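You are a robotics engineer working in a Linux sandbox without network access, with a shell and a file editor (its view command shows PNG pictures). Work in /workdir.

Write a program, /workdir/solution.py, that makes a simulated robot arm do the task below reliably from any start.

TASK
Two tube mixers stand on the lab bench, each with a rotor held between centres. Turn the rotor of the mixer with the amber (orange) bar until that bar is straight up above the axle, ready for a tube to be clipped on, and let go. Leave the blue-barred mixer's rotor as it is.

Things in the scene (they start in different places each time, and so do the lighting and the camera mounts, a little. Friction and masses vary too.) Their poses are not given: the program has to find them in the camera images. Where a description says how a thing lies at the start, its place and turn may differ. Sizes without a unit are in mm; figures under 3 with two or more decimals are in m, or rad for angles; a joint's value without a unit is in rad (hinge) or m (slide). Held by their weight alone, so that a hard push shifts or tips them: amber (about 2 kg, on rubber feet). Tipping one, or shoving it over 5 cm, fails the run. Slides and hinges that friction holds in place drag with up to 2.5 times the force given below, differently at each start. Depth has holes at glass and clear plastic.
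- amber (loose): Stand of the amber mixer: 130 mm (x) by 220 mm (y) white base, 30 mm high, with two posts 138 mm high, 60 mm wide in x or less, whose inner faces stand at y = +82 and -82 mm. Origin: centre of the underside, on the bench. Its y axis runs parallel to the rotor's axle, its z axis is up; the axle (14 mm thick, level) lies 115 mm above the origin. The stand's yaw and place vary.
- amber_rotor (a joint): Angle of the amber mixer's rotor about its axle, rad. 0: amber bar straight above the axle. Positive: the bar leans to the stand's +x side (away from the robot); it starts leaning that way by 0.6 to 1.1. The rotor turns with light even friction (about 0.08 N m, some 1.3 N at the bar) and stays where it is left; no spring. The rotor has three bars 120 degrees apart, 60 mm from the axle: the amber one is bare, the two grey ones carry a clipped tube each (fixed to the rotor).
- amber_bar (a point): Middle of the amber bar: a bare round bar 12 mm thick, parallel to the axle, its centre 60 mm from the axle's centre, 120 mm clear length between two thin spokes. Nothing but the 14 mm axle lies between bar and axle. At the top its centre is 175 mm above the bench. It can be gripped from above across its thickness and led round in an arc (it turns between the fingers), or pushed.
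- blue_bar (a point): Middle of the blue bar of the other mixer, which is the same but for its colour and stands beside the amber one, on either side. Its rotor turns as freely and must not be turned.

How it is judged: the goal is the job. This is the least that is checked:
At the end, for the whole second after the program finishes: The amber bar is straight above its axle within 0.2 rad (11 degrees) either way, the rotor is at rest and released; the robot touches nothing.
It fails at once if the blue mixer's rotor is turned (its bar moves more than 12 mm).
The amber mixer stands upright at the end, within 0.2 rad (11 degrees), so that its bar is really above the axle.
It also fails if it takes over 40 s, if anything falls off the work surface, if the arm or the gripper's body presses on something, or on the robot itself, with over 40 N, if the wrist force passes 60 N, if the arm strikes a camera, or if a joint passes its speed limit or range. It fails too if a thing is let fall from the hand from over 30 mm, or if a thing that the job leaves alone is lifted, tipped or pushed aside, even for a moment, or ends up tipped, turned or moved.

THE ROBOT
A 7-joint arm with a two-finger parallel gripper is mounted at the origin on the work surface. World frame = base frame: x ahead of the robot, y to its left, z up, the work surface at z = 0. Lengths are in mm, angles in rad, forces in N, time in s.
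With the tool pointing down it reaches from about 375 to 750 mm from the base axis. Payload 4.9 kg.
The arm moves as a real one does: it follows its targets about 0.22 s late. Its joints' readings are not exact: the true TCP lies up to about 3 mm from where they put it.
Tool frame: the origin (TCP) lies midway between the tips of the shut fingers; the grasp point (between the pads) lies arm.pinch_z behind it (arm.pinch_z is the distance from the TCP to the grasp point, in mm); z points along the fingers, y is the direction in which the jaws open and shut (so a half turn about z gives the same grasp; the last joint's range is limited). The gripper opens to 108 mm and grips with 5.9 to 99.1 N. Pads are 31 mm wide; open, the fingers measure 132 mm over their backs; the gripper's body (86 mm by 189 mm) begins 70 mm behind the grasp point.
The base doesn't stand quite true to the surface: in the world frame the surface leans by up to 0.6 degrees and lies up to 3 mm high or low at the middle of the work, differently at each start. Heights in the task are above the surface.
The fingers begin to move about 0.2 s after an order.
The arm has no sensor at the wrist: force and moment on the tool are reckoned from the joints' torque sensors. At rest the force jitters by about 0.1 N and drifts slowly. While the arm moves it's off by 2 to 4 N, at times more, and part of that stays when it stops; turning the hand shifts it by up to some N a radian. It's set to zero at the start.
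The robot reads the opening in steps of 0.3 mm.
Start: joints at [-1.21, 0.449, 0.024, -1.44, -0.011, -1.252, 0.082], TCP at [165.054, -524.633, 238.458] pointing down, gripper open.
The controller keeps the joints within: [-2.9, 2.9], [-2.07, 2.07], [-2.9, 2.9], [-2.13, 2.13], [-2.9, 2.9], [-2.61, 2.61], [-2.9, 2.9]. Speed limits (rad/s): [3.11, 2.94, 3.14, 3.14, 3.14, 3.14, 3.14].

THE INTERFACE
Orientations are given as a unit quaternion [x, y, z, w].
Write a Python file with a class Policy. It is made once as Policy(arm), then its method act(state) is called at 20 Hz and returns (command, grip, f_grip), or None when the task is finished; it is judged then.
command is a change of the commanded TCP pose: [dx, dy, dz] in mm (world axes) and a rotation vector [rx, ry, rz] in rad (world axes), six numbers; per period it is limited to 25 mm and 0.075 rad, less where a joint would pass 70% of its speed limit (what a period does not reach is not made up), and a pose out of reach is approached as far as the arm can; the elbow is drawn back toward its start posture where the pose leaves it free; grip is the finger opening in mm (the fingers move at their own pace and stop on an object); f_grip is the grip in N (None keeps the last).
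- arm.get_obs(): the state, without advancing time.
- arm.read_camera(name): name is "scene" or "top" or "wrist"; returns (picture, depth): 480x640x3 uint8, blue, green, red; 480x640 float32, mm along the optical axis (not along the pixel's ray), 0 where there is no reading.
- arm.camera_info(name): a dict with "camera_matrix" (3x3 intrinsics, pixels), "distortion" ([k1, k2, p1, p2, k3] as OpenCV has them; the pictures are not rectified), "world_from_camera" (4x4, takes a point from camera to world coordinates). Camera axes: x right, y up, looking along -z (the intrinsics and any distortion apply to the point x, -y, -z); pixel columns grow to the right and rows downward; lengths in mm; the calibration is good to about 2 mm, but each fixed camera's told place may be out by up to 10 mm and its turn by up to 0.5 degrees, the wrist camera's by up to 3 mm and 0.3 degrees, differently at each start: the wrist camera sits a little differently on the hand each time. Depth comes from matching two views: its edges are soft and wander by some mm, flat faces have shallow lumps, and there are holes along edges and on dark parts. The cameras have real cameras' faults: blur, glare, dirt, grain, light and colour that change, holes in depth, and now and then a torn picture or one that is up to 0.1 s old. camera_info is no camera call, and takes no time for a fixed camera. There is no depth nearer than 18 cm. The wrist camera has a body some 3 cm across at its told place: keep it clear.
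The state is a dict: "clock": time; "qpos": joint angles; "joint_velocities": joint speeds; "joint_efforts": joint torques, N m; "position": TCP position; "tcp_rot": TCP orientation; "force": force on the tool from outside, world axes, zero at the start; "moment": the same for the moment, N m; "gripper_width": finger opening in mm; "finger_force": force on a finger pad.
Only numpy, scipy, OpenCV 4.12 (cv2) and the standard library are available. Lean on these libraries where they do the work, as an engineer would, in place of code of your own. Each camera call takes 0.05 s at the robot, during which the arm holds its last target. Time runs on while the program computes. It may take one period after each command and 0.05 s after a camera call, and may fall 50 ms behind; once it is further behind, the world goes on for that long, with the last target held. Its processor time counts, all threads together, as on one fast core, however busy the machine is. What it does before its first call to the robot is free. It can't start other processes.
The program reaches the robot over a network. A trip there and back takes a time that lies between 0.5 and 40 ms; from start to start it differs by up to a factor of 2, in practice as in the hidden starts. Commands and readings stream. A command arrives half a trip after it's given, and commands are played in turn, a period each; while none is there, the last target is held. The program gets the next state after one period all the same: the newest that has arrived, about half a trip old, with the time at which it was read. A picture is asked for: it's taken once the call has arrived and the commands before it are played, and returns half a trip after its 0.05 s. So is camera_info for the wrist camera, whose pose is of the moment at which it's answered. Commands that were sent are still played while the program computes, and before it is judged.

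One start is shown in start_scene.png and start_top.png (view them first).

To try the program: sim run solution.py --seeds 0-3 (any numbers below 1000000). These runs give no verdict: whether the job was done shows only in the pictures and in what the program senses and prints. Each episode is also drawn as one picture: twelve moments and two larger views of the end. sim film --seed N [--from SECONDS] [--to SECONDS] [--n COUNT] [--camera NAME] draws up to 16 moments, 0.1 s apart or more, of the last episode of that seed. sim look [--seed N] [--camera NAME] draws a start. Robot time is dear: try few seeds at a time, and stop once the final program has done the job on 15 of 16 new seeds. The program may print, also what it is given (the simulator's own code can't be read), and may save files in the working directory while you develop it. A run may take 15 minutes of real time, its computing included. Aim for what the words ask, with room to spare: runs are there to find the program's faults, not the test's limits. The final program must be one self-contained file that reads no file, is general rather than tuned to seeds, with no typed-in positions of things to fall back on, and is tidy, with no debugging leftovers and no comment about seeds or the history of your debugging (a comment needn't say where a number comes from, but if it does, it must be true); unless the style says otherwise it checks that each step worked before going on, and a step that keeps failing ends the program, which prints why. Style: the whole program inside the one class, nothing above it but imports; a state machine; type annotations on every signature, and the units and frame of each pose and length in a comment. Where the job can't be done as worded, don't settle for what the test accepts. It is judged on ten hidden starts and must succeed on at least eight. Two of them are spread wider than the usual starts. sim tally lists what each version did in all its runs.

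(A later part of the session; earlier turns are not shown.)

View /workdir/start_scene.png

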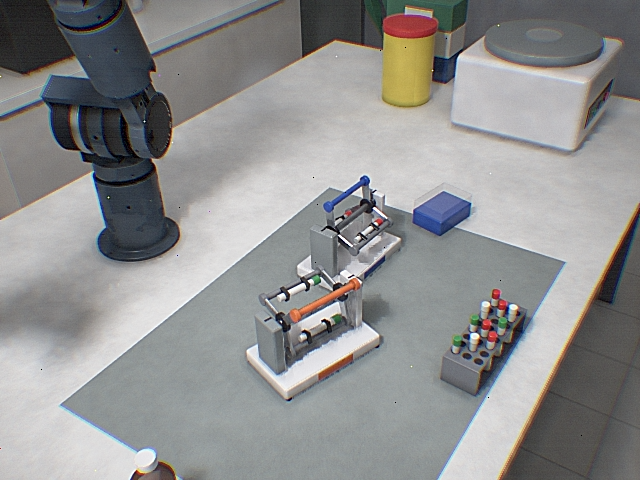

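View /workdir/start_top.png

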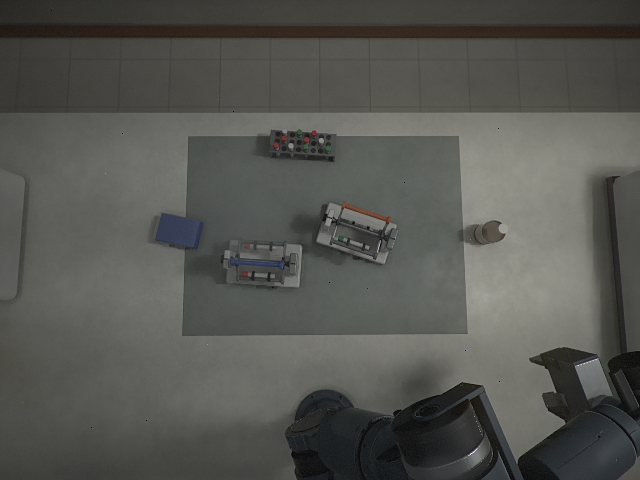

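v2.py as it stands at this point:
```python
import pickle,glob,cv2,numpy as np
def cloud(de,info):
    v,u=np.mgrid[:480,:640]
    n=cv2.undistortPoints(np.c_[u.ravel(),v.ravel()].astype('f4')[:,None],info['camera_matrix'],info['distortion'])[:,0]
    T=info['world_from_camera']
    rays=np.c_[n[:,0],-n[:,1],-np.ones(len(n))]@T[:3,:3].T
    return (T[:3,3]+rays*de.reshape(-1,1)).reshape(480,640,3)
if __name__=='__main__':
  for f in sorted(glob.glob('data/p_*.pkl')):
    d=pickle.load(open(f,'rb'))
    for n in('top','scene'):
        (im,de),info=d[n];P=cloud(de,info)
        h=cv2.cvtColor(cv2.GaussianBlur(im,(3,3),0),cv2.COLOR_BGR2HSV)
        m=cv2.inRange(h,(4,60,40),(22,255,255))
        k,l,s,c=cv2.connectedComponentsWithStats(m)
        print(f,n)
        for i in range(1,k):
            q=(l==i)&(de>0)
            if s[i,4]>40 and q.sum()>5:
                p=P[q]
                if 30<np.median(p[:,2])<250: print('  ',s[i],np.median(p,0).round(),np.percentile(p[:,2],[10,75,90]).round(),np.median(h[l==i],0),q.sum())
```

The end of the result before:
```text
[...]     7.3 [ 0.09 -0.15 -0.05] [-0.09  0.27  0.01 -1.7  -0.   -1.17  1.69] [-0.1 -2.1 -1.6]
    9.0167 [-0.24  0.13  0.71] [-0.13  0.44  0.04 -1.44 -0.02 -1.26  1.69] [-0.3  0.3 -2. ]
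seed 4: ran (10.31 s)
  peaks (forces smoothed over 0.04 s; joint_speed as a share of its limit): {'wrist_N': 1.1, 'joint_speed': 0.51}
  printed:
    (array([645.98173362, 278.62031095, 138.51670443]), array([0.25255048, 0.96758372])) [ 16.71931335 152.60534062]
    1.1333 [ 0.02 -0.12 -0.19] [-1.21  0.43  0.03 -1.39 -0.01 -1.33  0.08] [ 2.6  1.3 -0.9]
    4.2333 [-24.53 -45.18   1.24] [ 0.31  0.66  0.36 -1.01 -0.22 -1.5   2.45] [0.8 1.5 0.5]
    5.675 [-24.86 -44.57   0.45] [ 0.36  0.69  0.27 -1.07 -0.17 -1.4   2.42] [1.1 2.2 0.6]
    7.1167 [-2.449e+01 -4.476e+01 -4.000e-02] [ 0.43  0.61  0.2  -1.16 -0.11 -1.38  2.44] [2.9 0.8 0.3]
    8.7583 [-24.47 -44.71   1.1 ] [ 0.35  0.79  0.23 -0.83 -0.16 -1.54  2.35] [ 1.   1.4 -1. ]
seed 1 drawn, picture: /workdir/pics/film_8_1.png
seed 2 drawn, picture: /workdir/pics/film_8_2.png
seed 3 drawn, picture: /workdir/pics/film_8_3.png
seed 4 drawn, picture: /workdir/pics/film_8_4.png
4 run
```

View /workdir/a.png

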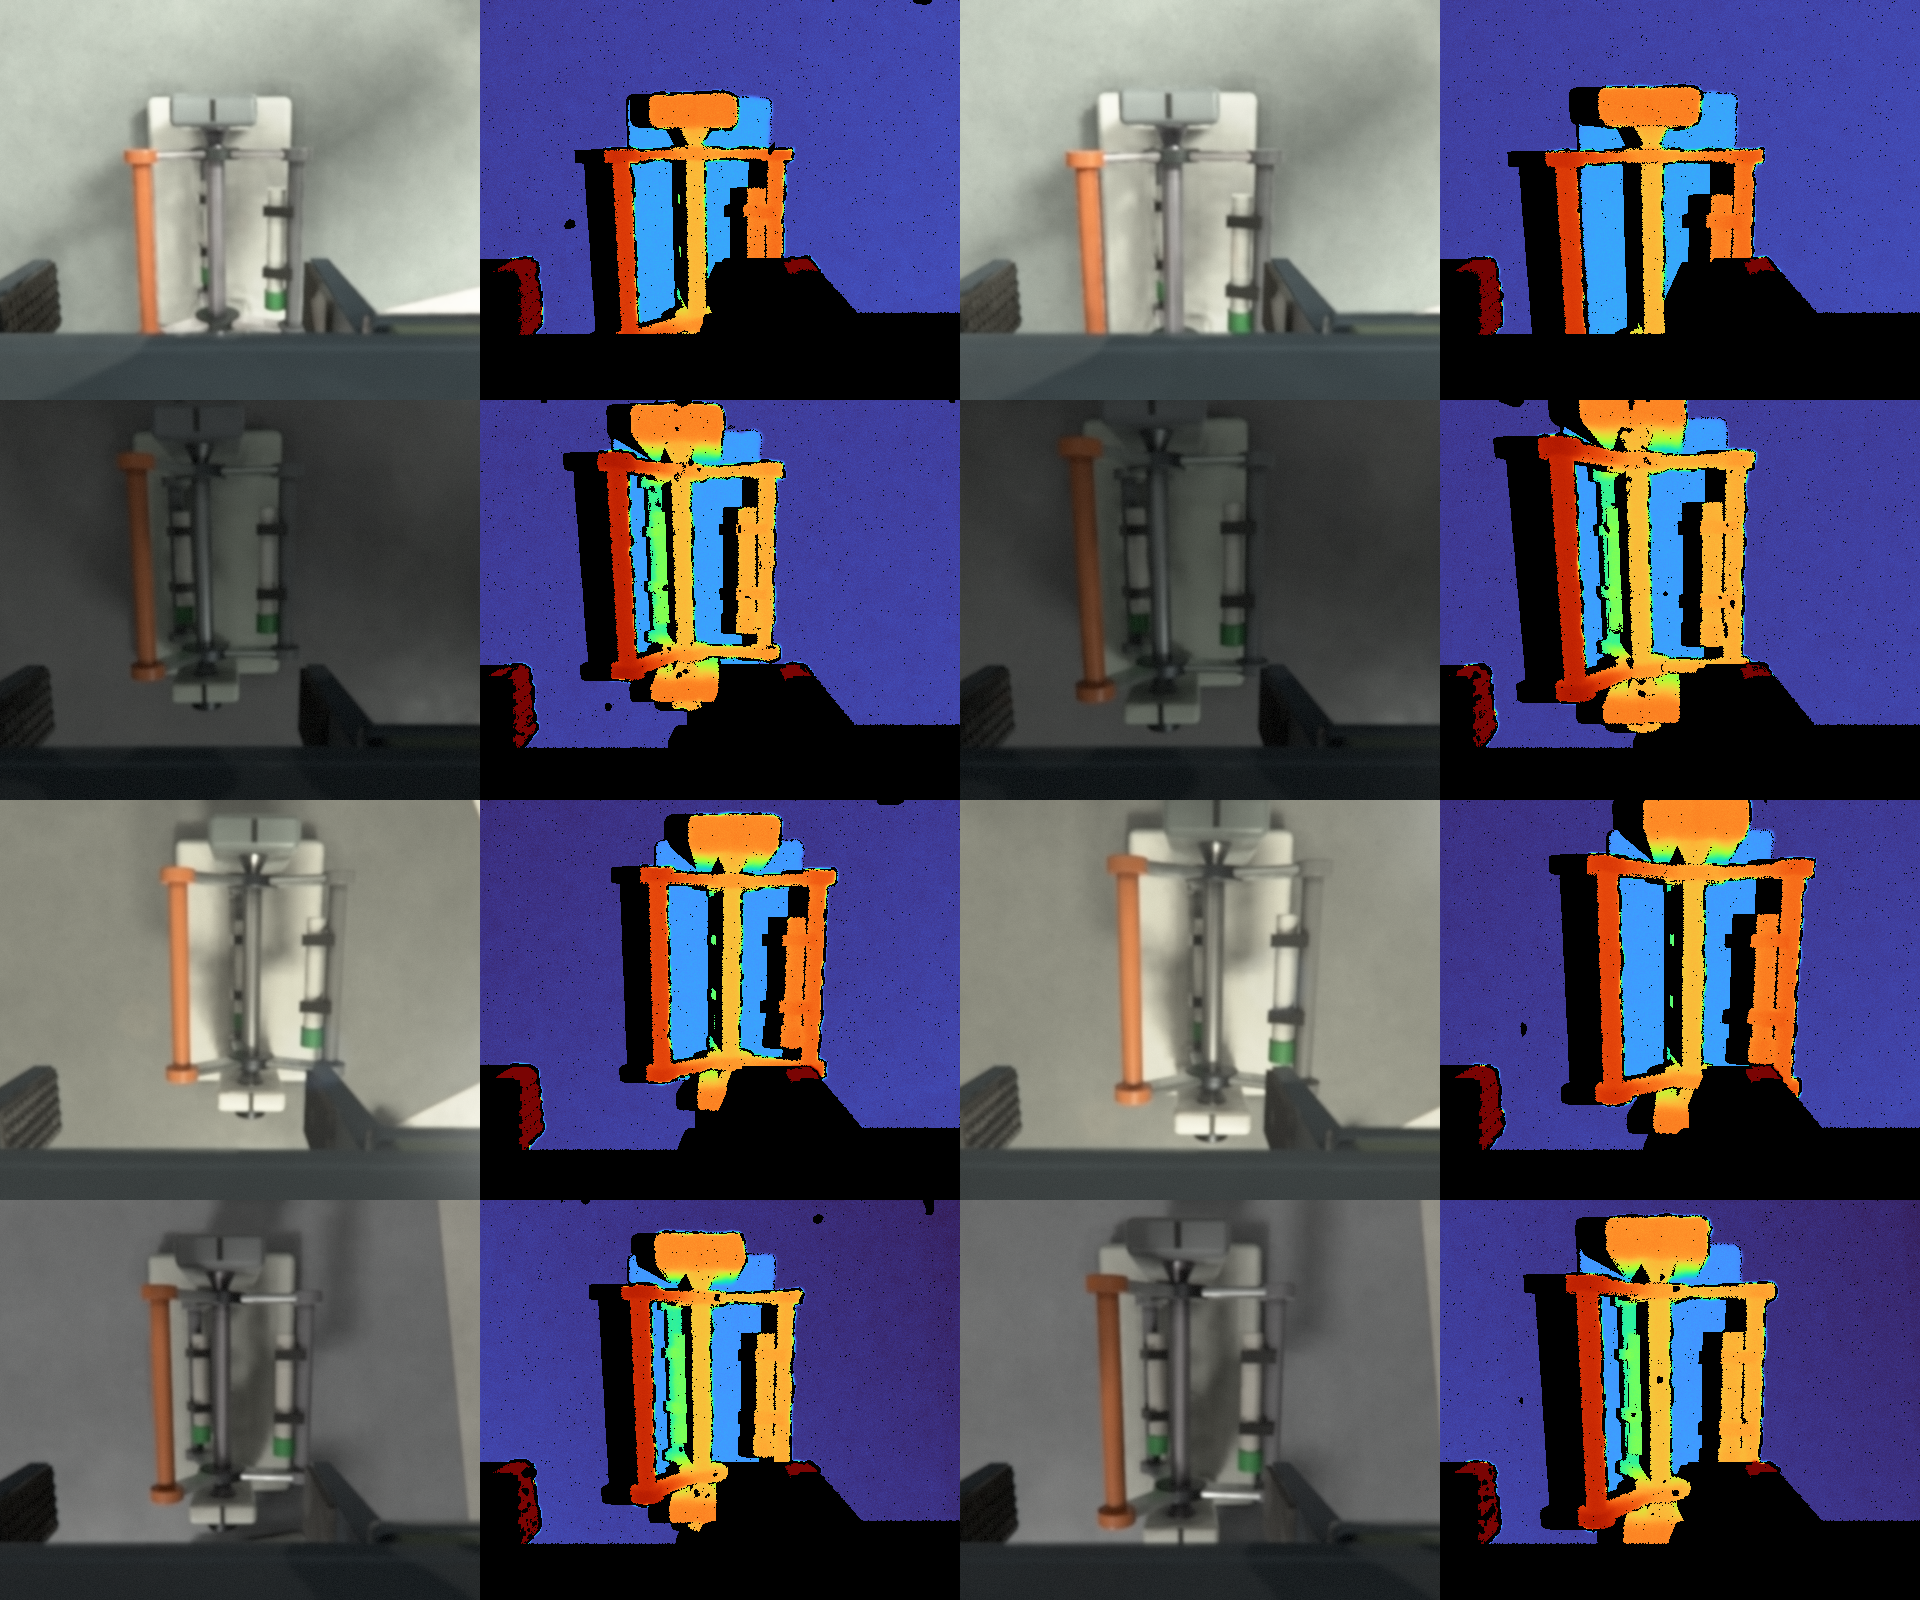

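```bash
cd /workdir; cat > v4.py <<'E'
import pickle,glob,cv2,numpy as np
from v2 import cloud
rows=[]
for f in sorted(glob.glob('data/w_*.pkl')):
    d=pickle.load(open(f,'rb'));c,y=d['c'],d['y'];x=np.cross(y,[0,0,1])
    I=np.full((800,900,3),255,'u1')
    for g in range(0,900,40): cv2.line(I,(g,0),(g,800),(225,)*3);cv2.line(I,(0,g),(900,g),(225,)*3)
    for j,col in enumerate([(255,0,0),(0,160,0),(0,0,255),(0,0,0)]):
        fr,info,st=d['w'][j];im,de=fr[0];P=cloud(de,info)[de>0]
        Q=np.c_[(P-c)@x,(P-c)@y,P[:,2]];Q=Q[(abs(Q[:,1])<45)&(abs(Q[:,0]+40)<109)&(Q[:,2]<189)&(Q[:,2]>-9)][::2]
        I[(760-Q[:,2]*4).astype(int),(600+Q[:,0]*4).astype(int)]=col
    rows.append(I)
cv2.imwrite('a.png',np.vstack([np.hstack(rows[:2]),np.hstack(rows[2:])]))
E
python3 v4.py
```

View /workdir/a.png

View /workdir/pics/film_8_3.png

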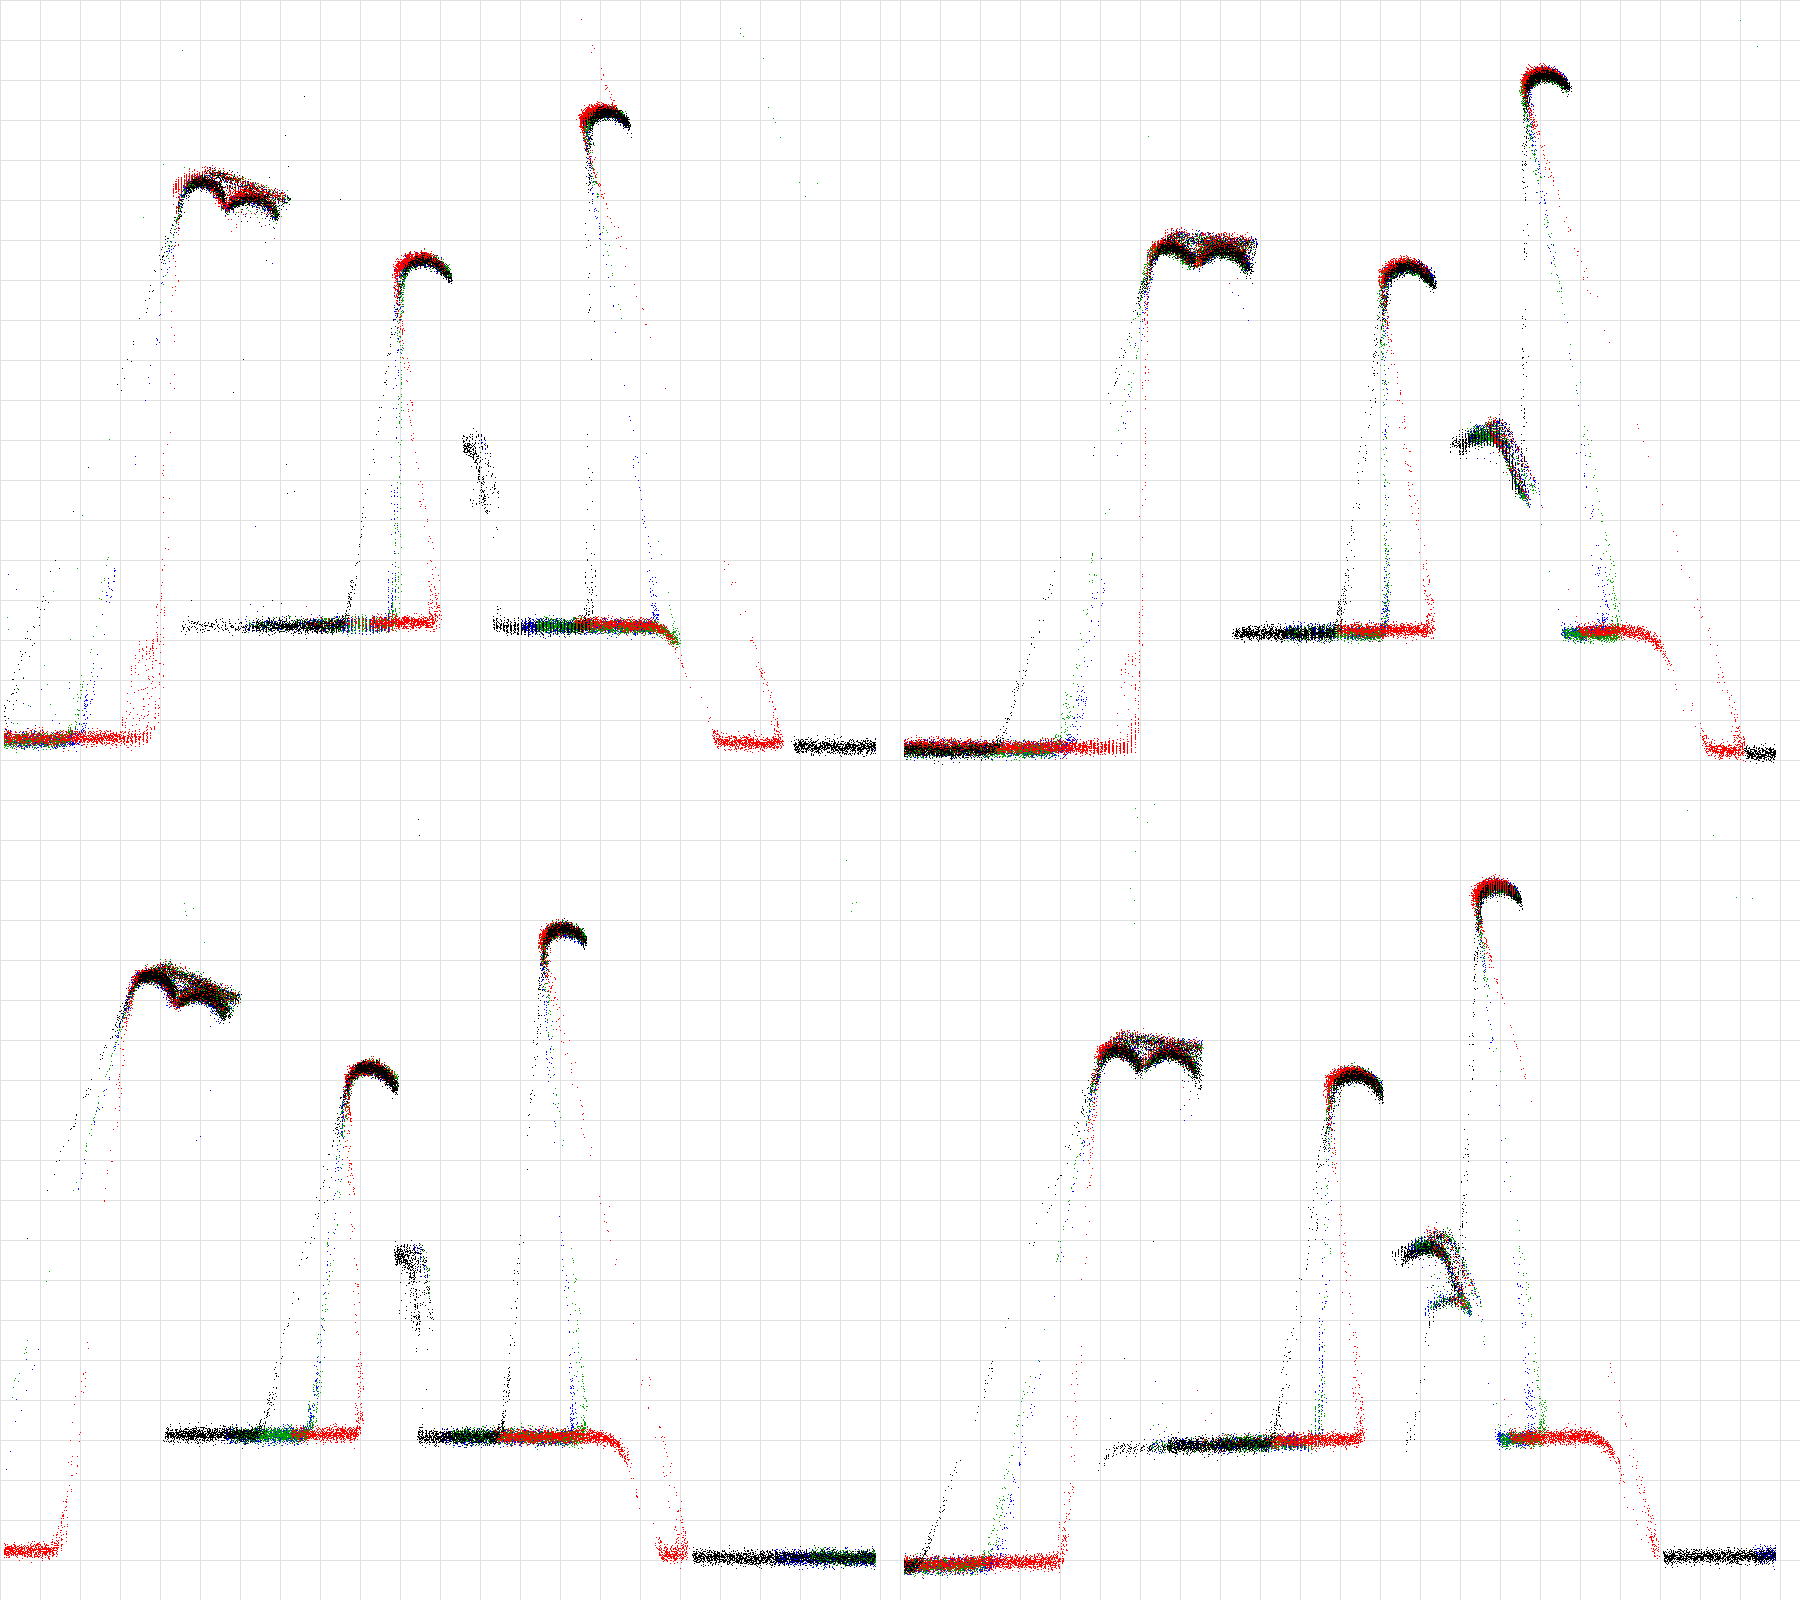

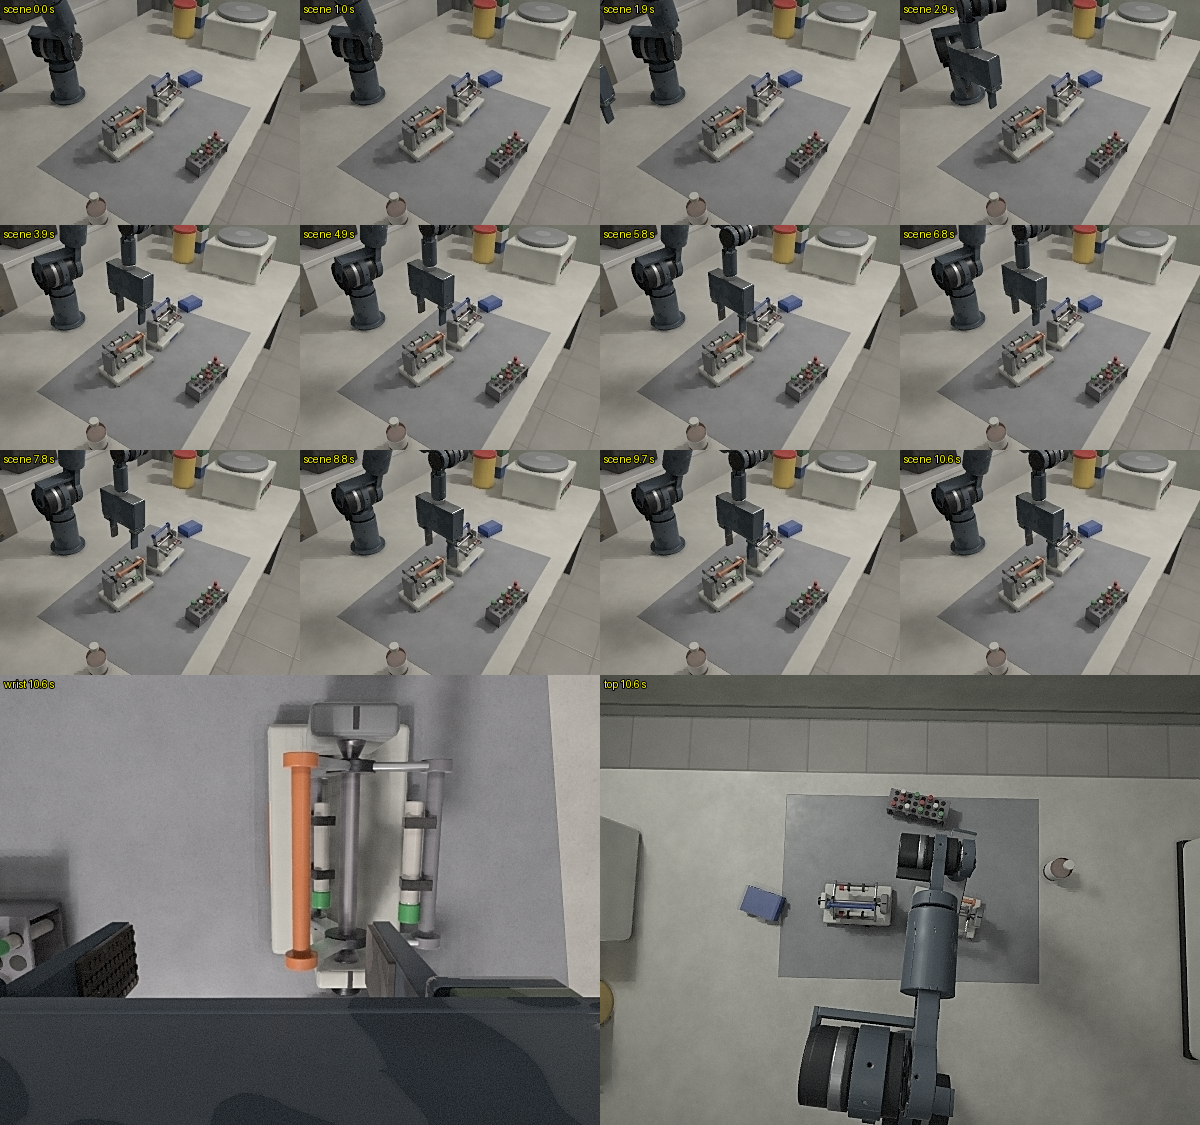

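```bash
cd /workdir; cat > solution.py <<'E'
from collections import Counter, deque
from typing import Any, Callable, NamedTuple, Optional

import cv2
import numpy as np
from scipy.optimize import least_squares
from scipy.spatial.transform import Rotation


class Policy:
    """Turns the amber mixer's rotor until its bar is straight above the axle.

    The fixed cameras find the bar roughly and the wrist camera measures bar and
    axle. The fingers straddle the bar and close until one pad feels it. That pad
    then rolls the bar up its arc. The bar is never clamped, so an error in the
    arc cannot lever the light stand about. A last look checks the angle.

        locate -> view -> measure -> done
                   ^         '-> hover -> descend -> touch -> turn -> release -> lift
                   '--------------------------------------------------------------'

    Each state is a method that may queue setpoints and returns the next state,
    which runs once the queue is empty. Every move ends in the state "arrive".

    Lengths are in mm, angles in rad, forces in N, times in s. Points and
    directions are in the world frame unless marked otherwise. The tool always
    points down; its heading is the angle of tool x about world z.
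    """

    # The mixer.
    BAR_RADIUS = 6.0  # mm
    AXLE_RADIUS = 7.0  # mm
    ROTOR_RADIUS = 60.0  # mm, axle centre to bar centre
    AXLE_HEIGHT = 115.0  # mm above the bench
    START_ANGLE = 0.85  # rad, middle of the rotor's starting range
    BAR_HEIGHTS = (105.0, 200.0)  # mm, world z at which the bar is looked for
    BARE_HALF_LENGTH = 45.0  # mm from the bar's middle, well clear of the spokes

    # The arm.
    PERIOD = 0.05  # s
    TRAVEL_SPEED = 380.0  # mm/s, peak
    NEAR_SPEED = 130.0  # mm/s, peak, near the mixer
    HEADING_SPEED = 1.2  # rad/s, peak
    ROTOR_SPEED = 0.6  # rad/s, peak
    ACCELERATION = 800.0  # mm/s^2, peak
    WORK_RADII = (300.0, 880.0)  # mm from the base axis at which the bar is looked for
    MAX_TWIST = 2.1  # rad between heading and radial direction; spares the last joint

    # The wrist camera's viewpoints.
    VIEW_HEIGHT = 255.0  # mm, world z of the TCP
    VIEW_REACH = 720.0  # mm from the base axis, farthest TCP
    VIEW_AIM = (45.0, 23.0)  # mm, tool x and y of the middle of the camera's free view
    VIEW_SIDESTEPS = (0.0, 70.0, -70.0)  # mm along tool y, to see the axle past the bar

    # The contact.
    CLEAR_HEIGHT = 90.0  # mm, TCP above the axle when clear of the rotor
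    STRADDLE_OPENING = 36.0  # mm between the pads
    PAD_GAP = 7.5  # mm between the pushing pad and the bar on the way down
    TOUCH_STEP = 0.4  # mm of opening per period
    TOUCH_FORCE = 0.6  # N
    GRIP_FORCE = 20.0  # N, holds the opening against the rotor's drag
    JAM_FORCE = 14.0  # N
    EXTRA_RISE = 0.2  # mm by which the pad outruns the bar, per mm that the bar rises

    # When to stop.
    AIM_TOLERANCE = 0.06  # rad, a larger angle is corrected
    GOAL_TOLERANCE = 0.2  # rad, a larger angle is a failure
    MAX_TRIES = 3
    LAST_PASS_TIME = 27.0  # s, latest start of a pass
    END_TIME = 38.5  # s

    class Bar(NamedTuple):
        """A level bar, parallel to the stand's y axis."""

        centre: np.ndarray  # mm, world
        yaw: float  # rad about world z, of the stand's x axis

        @property
        def axes(self) -> np.ndarray:
            """Rows: the stand's x (across the bar), y (along it) and z, world frame."""
            return Rotation.from_euler("z", self.yaw).as_matrix().T

    class View(NamedTuple):
        """One picture, with its pixels placed in the world."""

        hsv: np.ndarray  # white-balanced colour
        eye: np.ndarray  # mm, world, the camera's place
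        rays: np.ndarray  # world direction of each pixel
        points: np.ndarray  # mm, world, each pixel's point; NaN where depth has a hole

    def __init__(self, arm: Any) -> None:
        self.arm = arm
        self.states: dict[str, Callable[[], str]] = {
            "locate": self._locate, "view": self._view, "measure": self._measure,
            "hover": self._hover, "descend": self._descend, "touch": self._touch,
            "turn": self._turn, "release": self._release, "lift": self._lift,
            "arrive": self._arrive,
        }
        self.state = "locate"
        self.after_arrival = "locate"
        self.state_ticks = 0  # times in a row that the state has run
        self.failures: Counter[str] = Counter()
        self.passes = 0

        self.obs: dict[str, Any] = arm.get_obs()
        self.position = np.array(self.obs["position"], float)  # mm, world, commanded TCP
        self.heading = self._measured_heading(0.0)  # rad, world, commanded
        self.opening = self.STRADDLE_OPENING  # mm, commanded
        self.setpoints: deque[tuple[np.ndarray, float]] = deque()  # TCP mm, heading rad, world
        self.forces: deque[np.ndarray] = deque(maxlen=4)  # N, world, latest readings
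        self.rest_force = np.zeros(3)  # N, world, the reading when nothing is touched
        self.guarded = False  # whether JAM_FORCE aborts the move

        self.pixel_rays: dict[str, np.ndarray] = {}  # camera frame, per mm of depth
        self.candidates: deque[Policy.Bar] = deque()
        self.viewpoint = 0  # index into VIEW_SIDESTEPS
        self.bar: Optional[Policy.Bar] = None
        self.axle: Optional[np.ndarray] = None  # mm, world, middle of the axle
        self.angle = self.START_ANGLE  # rad, the rotor's

    def act(self, state: dict[str, Any]) -> Optional[tuple[np.ndarray, float, float]]:
        """Runs the state machine and sends the next setpoint."""
        self.obs = state
        self.forces.append(np.array(state["force"], float))
        if state["clock"] > self.END_TIME:
            self.state = self._give_up(f"out of time in state '{self.state}'")
        elif self.guarded and np.linalg.norm(self.forces[-1] - self.rest_force) > self.JAM_FORCE:
            self.setpoints.clear()
            print("The hand met too much force; backing off.")
            self.state = "release"

        if self.state != "done" and not self.setpoints:
            following = self.states[self.state]()
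            self.state_ticks = self.state_ticks + 1 if following == self.state else 0
            self.state = following
        if self.state == "done":
            return None

        command = np.zeros(6)  # mm and rad, world axes
        if self.setpoints:
            position, heading = self.setpoints.popleft()
            command[:3] = position - self.position
            command[5] = heading - self.heading
            self.position, self.heading = position, heading
        return command, self.opening, self.GRIP_FORCE

    # ------------------------------------------------------------------ states

    def _locate(self) -> str:
        """Finds what looks like the amber bar in the fixed cameras."""
        for camera in ("top", "scene"):
            self.candidates.extend(self._amber_bars(self._look(camera)))
        if not self.candidates:
            self._wait(0.3)
            return self._retry("locate", "the fixed cameras show no amber bar")
        return self._next_candidate()

    def _view(self) -> str:
        """Brings the wrist camera over the mixer."""
        heading = self._heading_across(self.bar)
        twist = heading - np.arctan2(self.axle[1], self.axle[0])  # rad
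        if self.passes == 0 and abs(twist) > self.MAX_TWIST:
            heading -= np.copysign(np.pi, twist)
        sidestep = self.VIEW_SIDESTEPS[self.viewpoint % len(self.VIEW_SIDESTEPS)]  # mm, tool y
        aim = [self.VIEW_AIM[0], self.VIEW_AIM[1] - sidestep, 0.0]  # mm, tool frame
        target = self.axle - Rotation.from_euler("xz", [np.pi, heading]).apply(aim)  # mm, world
        target[:2] *= min(1.0, self.VIEW_REACH / np.hypot(*target[:2]))
        target[2] = self.VIEW_HEIGHT
        self._move(target, heading, self.TRAVEL_SPEED)
        return self._then("measure")

    def _measure(self) -> str:
        """Measures the rotor and decides whether it needs turning."""
        rotor = self._find_rotor(self._look("wrist"))
        if rotor is None:
            if self.state_ticks < self.MAX_TRIES:
                return "measure"
            self.viewpoint += 1
            if self.passes == 0 and self.candidates and self.viewpoint > 1:
                return self._next_candidate()
            return self._retry("view", "the wrist camera cannot make out bar and axle")

        self.bar, self.axle = rotor
        spoke = self.bar.axes @ (self.bar.centre - self.axle)  # mm, stand axes
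        self.angle = float(np.arctan2(spoke[0], spoke[2]))
        can_go_on = self.passes < self.MAX_TRIES and self.obs["clock"] < self.LAST_PASS_TIME
        if abs(self.angle) > self.AIM_TOLERANCE and can_go_on:
            return "hover"
        if abs(self.angle) > self.GOAL_TOLERANCE:
            return self._give_up(f"the bar still leans by {self.angle:+.3f} rad")
        print(f"Done: the bar is {self.angle:+.3f} rad from upright after {self.passes} pass(es).")
        return "done"

    def _hover(self) -> str:
        """Lines the fingers up above the bar."""
        self.passes += 1
        target = self._straddle_position()  # mm, world
        target[2] = self.axle[2] + self.CLEAR_HEIGHT
        self._move(target, self._heading_across(self.bar), self.TRAVEL_SPEED)
        return self._then("descend")

    def _descend(self) -> str:
        """Lowers the fingers to either side of the bar."""
        self.rest_force = np.mean(self.forces, axis=0)
        self.guarded = True
        self._move(self._straddle_position(), self.heading, self.NEAR_SPEED)
        self._wait(0.3)
        return self._then("touch")

    def _touch(self) -> str:
        """Closes the fingers until a pad meets the bar; the arm rests, so the force is quiet."""
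        if self.state_ticks == 0:
            self.rest_force = np.mean(self.forces, axis=0)
        outward = np.sign(self.angle) * self.bar.axes[0]  # world, the way the bar leans
        pushes = (np.array(self.forces)[-2:] - self.rest_force) @ outward  # N
        if pushes.min() > self.TOUCH_FORCE or self.obs["finger_force"] > self.TOUCH_FORCE:
            self.opening = float(self.obs["gripper_width"])
            return "turn"
        if self.opening < self.BAR_RADIUS:
            print("The fingers did not feel the bar.")
            return "release"
        self.opening -= self.TOUCH_STEP
        return "touch"

    def _turn(self) -> str:
        """Leads the pad along the bar's arc, from where it touched to the top."""
        origin = self.position - self._arc_offset(self.angle)  # mm, world
        for share in self._ease(max(0.6, 1.5 * abs(self.angle) / self.ROTOR_SPEED)):
            offset = self._arc_offset(self.angle * (1.0 - share))  # mm, world
            self.setpoints.append((origin + offset, self.heading))
        return self._then("release")

    def _release(self) -> str:
        """Takes the pad off the bar."""
        self.guarded = False
        self.opening = self.STRADDLE_OPENING
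        if self.obs["gripper_width"] > self.opening - 1.0:
            return "lift"
        if self.state_ticks * self.PERIOD > 2.0:
            return self._give_up("the fingers do not open")
        return "release"

    def _lift(self) -> str:
        """Raises the fingers straight out of the rotor."""
        target = np.append(self.position[:2], self.axle[2] + self.CLEAR_HEIGHT)  # mm, world
        self._move(target, self.heading, self.NEAR_SPEED)
        self.viewpoint = 1  # from straight above, an upright bar hides the axle
        return self._then("view")

    def _arrive(self) -> str:
        """Waits for the arm to catch up, and makes up any motion that it dropped."""
        position = np.array(self.obs["position"], float)  # mm, world
        heading = self._measured_heading(self.heading)  # rad, world
        there = np.linalg.norm(position - self.position) < 2.0  # mm
        aligned = abs(heading - self.heading) < 0.015  # rad
        still = np.abs(self.obs["joint_velocities"]).max() < 0.015  # rad/s
        if there and aligned and still:
            self.failures["arrive"] = 0
            return self.after_arrival
        if self.state_ticks * self.PERIOD < 1.0:
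            return "arrive"
        if self.guarded:
            print("The hand is held up; backing off.")
            return "release"
        target, target_heading = self.position, self.heading  # mm and rad, world
        self.position, self.heading = position, heading
        self._move(target, target_heading, self.NEAR_SPEED)
        self.state_ticks = 0
        return self._retry("arrive", f"the arm cannot reach its pose for '{self.after_arrival}'")

    # ------------------------------------------------------------- transitions

    def _then(self, state: str) -> str:
        """Goes to `state` once the arm has arrived."""
        self.after_arrival = state
        return "arrive"

    def _next_candidate(self) -> str:
        """Takes the next rough sighting of the bar and goes to look at it closely."""
        self.bar = self.candidates.popleft()
        self.axle = self.bar.centre - self._spoke(self.START_ANGLE)
        self.viewpoint = 0
        return "view"

    def _retry(self, state: str, reason: str) -> str:
        """Goes back to `state`, unless it has failed too often."""
        self.failures[state] += 1
        return state if self.failures[state] <= self.MAX_TRIES else self._give_up(reason)

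    @staticmethod
    def _give_up(reason: str) -> str:
        """Ends the program and says why."""
        print(f"Giving up: {reason}.")
        return "done"

    # ------------------------------------------------------------------ motion

    def _measured_heading(self, near: float) -> float:
        """The tool's heading (rad, world), within half a turn of `near`."""
        tool_x = Rotation.from_quat(self.obs["tcp_rot"]).apply([1.0, 0.0, 0.0])  # world
        return float(np.unwrap([near, np.arctan2(tool_x[1], tool_x[0])])[1])

    def _heading_across(self, bar: Bar) -> float:
        """The nearest heading (rad, world) at which the jaws shut across the bar."""
        return float(np.unwrap([self.heading, bar.yaw + np.pi / 2], period=np.pi)[1])

    def _spoke(self, angle: float) -> np.ndarray:
        """From axle to bar (mm, world) at a rotor angle (rad)."""
        return self.ROTOR_RADIUS * np.array([np.sin(angle), 0.0, np.cos(angle)]) @ self.bar.axes

    def _arc_offset(self, angle: float) -> np.ndarray:
        """From the axle to fingertip level under the bar (mm, world) at a rotor angle (rad).

        The pad rises a little faster than the bar rolls on it, so that its friction
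        helps the bar up instead of wedging it. The bar ends level with the grasp point.
        """
        roll = self.BAR_RADIUS * abs(angle)  # mm along the pad
        slide = self.EXTRA_RISE * self.ROTOR_RADIUS * (1.0 - np.cos(angle))  # mm along the pad
        return self._spoke(angle) - [0.0, 0.0, self.arm.pinch_z + roll + slide]

    def _straddle_position(self) -> np.ndarray:
        """The TCP (mm, world) that puts the pushing pad PAD_GAP outside the bar."""
        inset = self.STRADDLE_OPENING / 2 - self.BAR_RADIUS - self.PAD_GAP  # mm, across the bar
        outward = np.sign(self.angle) * self.bar.axes[0]  # world, the way the bar leans
        return self.axle + self._arc_offset(self.angle) - inset * outward

    def _ease(self, duration: float) -> np.ndarray:
        """Share of a move done after each period; the peak speed is 1.5 times the mean."""
        t = np.linspace(0.0, 1.0, int(np.ceil(duration / self.PERIOD)) + 1)[1:]
        return t * t * (3.0 - 2.0 * t)

    def _move(self, target: np.ndarray, heading: float, speed: float) -> None:
        """Queues a move to `target` (mm, world) and `heading` (rad, world) at `speed` (mm/s).

        The path swings round the base, as a straight one could pass too close to it.
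        """
        # Radius (mm), bearing (rad), height (mm) and heading (rad), about world z.
        start, end = (np.array([np.hypot(p[0], p[1]), np.arctan2(p[1], p[0]), p[2], h])
                      for p, h in ((self.position, self.heading), (target, heading)))
        change = end - start
        length = np.linalg.norm(change[:3] * [1.0, max(start[0], end[0]), 1.0])  # mm
        duration = max(0.3, 1.5 * length / speed, np.sqrt(6.0 * length / self.ACCELERATION),
                       1.5 * abs(change[3]) / self.HEADING_SPEED)  # s
        for share in self._ease(duration):
            radius, bearing, height, step_heading = start + share * change
            point = np.array([radius * np.cos(bearing), radius * np.sin(bearing), height])
            self.setpoints.append((point, step_heading))

    def _wait(self, duration: float) -> None:
        """Queues a pause (s) at the last setpoint."""
        last = self.setpoints[-1] if self.setpoints else (self.position, self.heading)
        self.setpoints.extend([last] * round(duration / self.PERIOD))

    # ------------------------------------------------------------------ vision

    def _look(self, camera: str) -> View:
        """Takes a picture; the arm must be at rest."""
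        picture, depth = self.arm.read_camera(camera)  # depth: mm along the optical axis
        info = self.arm.camera_info(camera)
        if camera not in self.pixel_rays:
            pixels = np.indices(depth.shape, np.float32)[::-1].reshape(2, 1, -1).T
            flat = cv2.undistortPoints(pixels, info["camera_matrix"], info["distortion"])
            right, down = flat.reshape(*depth.shape, 2).transpose(2, 0, 1)
            self.pixel_rays[camera] = np.dstack([right, -down, -np.ones_like(right)])
        pose = np.asarray(info["world_from_camera"], np.float32)  # mm, camera to world
        rays = cv2.transform(self.pixel_rays[camera], pose[:3, :3])
        points = pose[:3, 3] + rays * np.where(depth > 0, depth, np.nan)[..., None]

        # Most of every picture is grey bench, which gives the white balance.
        grey = np.median(picture[::8, ::8].reshape(-1, 3), axis=0) + 1.0
        balanced = cv2.transform(cv2.GaussianBlur(picture, (5, 5), 0), np.diag(grey.min() / grey))
        return self.View(cv2.cvtColor(balanced, cv2.COLOR_BGR2HSV), pose[:3, 3], rays, points)

    def _amber_bars(self, view: View) -> list[Bar]:
        """Amber patches shaped like the bar, largest first; paler ones count if none is vivid."""
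        for saturation in (75, 55, 35):
            mask = cv2.inRange(view.hsv, (4, saturation, 25), (26, 255, 255))
            count, labels, stats, _ = cv2.connectedComponentsWithStats(cv2.medianBlur(mask, 3))
            areas = stats[:, cv2.CC_STAT_AREA]  # pixels
            patches = [label for label in np.argsort(-areas) if label > 0 and areas[label] > 80]
            bars = [self._patch_as_bar(view, np.nonzero(labels == label)) for label in patches]
            bars = [bar for bar in bars if bar is not None]
            if bars:
                return bars
        return []

    def _patch_as_bar(self, view: View, pixels: tuple[np.ndarray, ...]) -> Optional[Bar]:
        """The rough pose of a patch, if it has the bar's height and outline."""
        heights = view.points[pixels][:, 2]  # mm, world z
        heights = heights[np.isfinite(heights)]
        if len(heights) < 20:
            return None
        height = np.percentile(heights, 75)  # mm, world z; soft edges read too low
        if not self.BAR_HEIGHTS[0] < height < self.BAR_HEIGHTS[1]:
            return None
        rays = view.rays[pixels]
        outline = view.eye + rays * (height - view.eye[2]) / rays[:, 2:]  # mm, world
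        centre = outline.mean(axis=0, dtype=float)  # mm, world
        variances, directions = np.linalg.eigh(np.cov(outline[:, :2].T))
        width, length = np.sqrt(12.0 * np.abs(variances))  # mm, of a rectangle of that spread
        in_reach = self.WORK_RADII[0] < np.hypot(*centre[:2]) < self.WORK_RADII[1]
        if not (in_reach and 7.0 < width < 32.0 and 75.0 < length < 190.0):
            return None
        across = directions[:, 0] * np.sign(directions[:, 0] @ centre[:2])  # away from the robot
        return self.Bar(centre, float(np.arctan2(across[1], across[0])))

    def _find_rotor(self, view: View) -> Optional[tuple[Bar, np.ndarray]]:
        """The amber bar and the middle of its axle (mm, world), from close-range depth."""
        heights = view.points[..., 2]  # mm, world z
        points = view.points[(heights > self.BAR_HEIGHTS[0]) & (heights < self.BAR_HEIGHTS[1])]
        for rough in self._amber_bars(view):
            # Depth gives the bar's whole length even where glare hides its colour.
            local = (points - rough.centre) @ rough.axes.T  # mm, stand axes, from the bar
            on_bar = (np.hypot(local[:, 0], local[:, 2]) < 12.0) & (np.abs(local[:, 1]) < 110.0)
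            if not on_bar.any():
                continue
            middle = np.percentile(local[on_bar, 1], [1, 99]).mean()  # mm, stand y
            rough = self.Bar(rough.centre + middle * rough.axes[1], rough.yaw)
            bare = np.abs(local[:, 1] - middle) < self.BARE_HALF_LENGTH
            bar = self._fit_cylinder(points[on_bar & bare], self.BAR_RADIUS, rough)
            if bar is None:
                continue

            # Of all things at the axle's height, only the axle is a spoke's length from the bar.
            local = (points - bar.centre) @ bar.axes.T  # mm, stand axes, from the bar
            on_arc = np.abs(np.hypot(local[:, 0], local[:, 2]) - self.ROTOR_RADIUS) < 12.0
            level = points[:, 2] < self.AXLE_HEIGHT + 25.0
            axle = self._fit_cylinder(points[on_arc & level & bare], self.AXLE_RADIUS, bar)
            if axle is None:
                continue
            if abs(np.linalg.norm(bar.centre - axle.centre) - self.ROTOR_RADIUS) < 4.0:  # mm
                return bar, axle.centre
        return None

    def _fit_cylinder(self, points: np.ndarray, radius: float, guide: Bar) -> Optional[Bar]:
        """Fits a level cylinder of `radius` (mm) to `points` (mm, world) on its upper side.

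        The cylinder runs roughly parallel to `guide`, with its middle abreast of the guide's.
        """
        if len(points) < 200:
            return None
        x, y, z = guide.axes @ (points[::len(points) // 600 + 1] - guide.centre).T  # mm, guide axes

        def misfit(axis: np.ndarray) -> np.ndarray:
            """Distances (mm) from the surface, for an axis given as x, z (mm) and dx/dy."""
            return np.hypot(x - axis[0] - axis[2] * y, z - axis[1]) - radius

        fit = least_squares(misfit, [np.median(x), np.median(z) - radius, 0.0],
                            loss="cauchy", x_scale=[1.0, 1.0, 0.02])
        if np.median(np.abs(fit.fun)) > 1.5:  # mm
            return None
        centre = guide.centre + np.array([fit.x[0], 0.0, fit.x[1]]) @ guide.axes  # mm, world
        return self.Bar(centre, guide.yaw - float(np.arctan(fit.x[2])))
E
cat > off.py <<'E'
import pickle,glob,numpy as np,time
from solution import Policy
np.set_printoptions(precision=1,suppress=True)
class A:
    pinch_z=11.5
    def get_obs(s): return {'position':np.zeros(3),'tcp_rot':[1,0,0,0]}
    def read_camera(s,n): return s.f
    def camera_info(s,n): return s.i
a=A();p=Policy(a)
if __name__=='__main__':
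  for f in sorted(glob.glob('data/[pw]_*.pkl')):
    d=pickle.load(open(f,'rb'));print(f)
    for n in('top','scene'):
        a.f,a.i=d[n];t=time.time();b=p._amber_bars(p._look(n));print(' ',n,[(x.centre,round(x.yaw,3)) for x in b],round(time.time()-t,3))
    for fr,a.i,st in d.get('w',[]):
        for a.f in fr[:2]:
            t=time.time();r=p._find_rotor(p._look('wrist'))
            if r is None: print('   none');continue
            b,ax=r;s=b.axes@(b.centre-ax);print('   ',b.centre,ax,'%.3f ang %.3f R %.1f t %.3f'%(b.yaw,np.arctan2(s[0],s[2]),np.linalg.norm(s),time.time()-t))
E
python3 off.py
cat > tail.txt <<'E'


import pickle
np.set_printoptions(precision=1, suppress=True)
Base = Policy
class Policy(Base):
    def __init__(s, arm):
        s.log=[]; s.frames=[]
        outer=s
        class W:
            pinch_z=arm.pinch_z
            def get_obs(w): return arm.get_obs()
            def read_camera(w,n): w.f=arm.read_camera(n); return w.f
            def camera_info(w,n):
                i=arm.camera_info(n); outer.frames.append((n,w.f,i)); return i
        super().__init__(W())
    def act(s, st):
        was=s.state; out=super().act(st)
        ax=s.bar.axes if s.bar else np.eye(3)
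        s.log.append((st['clock'],s.state,s.after_arrival,st['position'],ax@(st['force']-s.rest_force),st['finger_force'],st['gripper_width'],s.opening,st['qpos']))
        if was=='measure': print('%.1f measure->%s'%(st['clock'],s.state),s.bar.centre,'axle',s.axle,'yaw %.3f ang %.3f'%(s.bar.yaw,s.angle),'q4,7',st['qpos'][[3,6]])
        if was=='touch' and s.state!=was: print('%.1f touch w %.1f ff %.2f'%(st['clock'],st['gripper_width'],st['finger_force']),s.log[-1][4])
        if out is None:
            T=[l for l in s.log if l[1]=='arrive' and l[2]=='release']
            D=[l for l in s.log if l[1]=='arrive' and l[2]!='release']
            k=int(abs(s.frames[0][2]['world_from_camera'][0][3])*1000)
            if T: print('turn max|F|',np.abs([l[4] for l in T]).max(0),'pad %.1f'%max(l[5] for l in T),'pad elsewhere %.1f'%max(l[5] for l in D),k)
            pickle.dump((s.log,s.frames),open('data/r_%d.pkl'%k,'wb'))
        return out
E
```

```text
data/p_402238.pkl
  top [(array([ 553.1, -223.5,  155.6]), -0.052)] 0.047
  scene [(array([ 562.8, -232.9,  162.5]), -0.041)] 0.05
data/p_404321.pkl
  top [(array([551.5, 186.1, 150.8]), -0.51)] 0.009
  scene [(array([536.9, 193.7, 153. ]), -0.495)] 0.02
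data/p_406385.pkl
  top [(array([ 511.6, -129.4,  163.4]), -0.197)] 0.01
  scene [(array([ 510.6, -122.8,  156.3]), -0.175)] 0.02
data/p_414321.pkl
  top [(array([659.5, 202.9, 148.9]), -0.391)] 0.01
  scene [(array([641.2, 179. , 162.3]), -0.356)] 0.02
data/w_401057.pkl
  top [(array([646., 279., 139.]), -0.264)] 0.018
  scene [(array([637.7, 265.2, 166.8]), -0.254)] 0.016
    [646.1 272.5 155.9] [601.7 284.3 118. ] -0.260 ang 0.881 R 59.6 t 0.053
    [646.4 272.6 156. ] [601.7 284.3 118.1] -0.255 ang 0.884 R 59.8 t 0.013
    [643.8 263.  156.1] [599.8 274.2 118. ] -0.250 ang 0.873 R 59.3 t 0.013
    [643.6 262.9 156. ] [599.5 274.1 118. ] -0.249 ang 0.875 R 59.3 t 0.013
    [644.2 267.9 156.7] [600.1 279.3 118.6] -0.255 ang 0.874 R 59.4 t 0.014
    [644.8 267.9 156.5] [600.4 279.4 118.5] -0.254 ang 0.878 R 59.5 t 0.013
    [645.1 267.  155.7] [600.7 278.7 117.5] -0.257 ang 0.877 R 59.7 t 0.012
    [645.1 267.1 155.9] [600.8 278.7 117.8] -0.254 ang 0.878 R 59.6 t 0.011
data/w_402238.pkl
  top [(array([ 553.1, -223.5,  155.6]), -0.052)] 0.008
  scene [(array([ 562.8, -232.9,  162.5]), -0.041)] 0.017
    [ 564.7 -231.4  165.6] [ 530.  -230.   116.5] -0.040 ang 0.616 R 60.2 t 0.014
    [ 564.6 -231.4  165.6] [ 529.9 -230.   116.6] -0.042 ang 0.616 R 60.1 t 0.015
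    [ 563.8 -231.9  165.2] [ 529.5 -230.4  116.1] -0.045 ang 0.610 R 59.9 t 0.014
    [ 563.9 -231.9  165.2] [ 529.2 -230.6  116.4] -0.040 ang 0.617 R 60.0 t 0.014
    [ 564.1 -231.9  166. ] [ 529.4 -230.5  117. ] -0.041 ang 0.616 R 60.0 t 0.014
    [ 564.3 -231.8  166.1] [ 529.6 -230.2  117. ] -0.047 ang 0.616 R 60.1 t 0.014
    [ 564.4 -231.6  165.1] [ 529.8 -230.4  116. ] -0.037 ang 0.615 R 60.1 t 0.013
    [ 564.4 -231.6  165.1] [ 529.9 -230.4  116. ] -0.035 ang 0.613 R 60.0 t 0.014
data/w_404321.pkl
  top [(array([551.5, 186.1, 150.8]), -0.51)] 0.005
  scene [(array([536.9, 193.7, 153. ]), -0.495)] 0.014
    [542.3 188.5 151.5] [500.3 212.5 115.7] -0.519 ang 0.933 R 60.2 t 0.013
    [542.2 188.5 151.7] [500.  212.3 115.8] -0.512 ang 0.934 R 60.3 t 0.012
    [542.5 188.1 151.8] [500.5 212.1 116. ] -0.519 ang 0.933 R 60.2 t 0.015
    [542.4 188.1 151.8] [500.5 211.9 115.9] -0.519 ang 0.930 R 60.1 t 0.014
    [542.5 188.5 152.1] [500.1 211.9 116.1] -0.504 ang 0.932 R 60.3 t 0.012
    [542.4 188.3 151.6] [500.  211.7 115.7] -0.505 ang 0.934 R 60.2 t 0.013
    [542.7 188.5 151.7] [500.3 212.8 115.9] -0.519 ang 0.938 R 60.6 t 0.012
    [542.7 188.6 151.7] [500.4 212.9 115.9] -0.523 ang 0.937 R 60.5 t 0.012
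data/w_406385.pkl
  top [(array([ 511.6, -129.4,  163.4]), -0.197)] 0.006
  scene [(array([ 510.6, -122.8,  156.3]), -0.175)] 0.015
    [ 513.4 -118.4  162.6] [ 478.3 -111.2  114.7] -0.202 ang 0.644 R 59.8 t 0.012
    [ 513.2 -118.9  162.6] [ 478.2 -111.7  114.8] -0.203 ang 0.643 R 59.7 t 0.012
    [ 513.  -119.3  162.5] [ 478.  -112.3  114.7] -0.199 ang 0.643 R 59.7 t 0.014
    [ 513.2 -119.5  162.8] [ 478.2 -112.4  114.9] -0.200 ang 0.640 R 59.7 t 0.012
    [ 512.8 -118.9  163. ] [ 477.3 -111.8  115.3] -0.199 ang 0.649 R 59.9 t 0.013
    [ 513.2 -119.1  163.1] [ 477.7 -112.1  115.2] -0.194 ang 0.645 R 60.0 t 0.013
    [ 513.1 -120.2  162.2] [ 478.  -113.2  114. ] -0.196 ang 0.639 R 60.0 t 0.012
    [ 513.  -119.7  162.3] [ 478.1 -112.6  114.3] -0.202 ang 0.639 R 59.8 t 0.011
```

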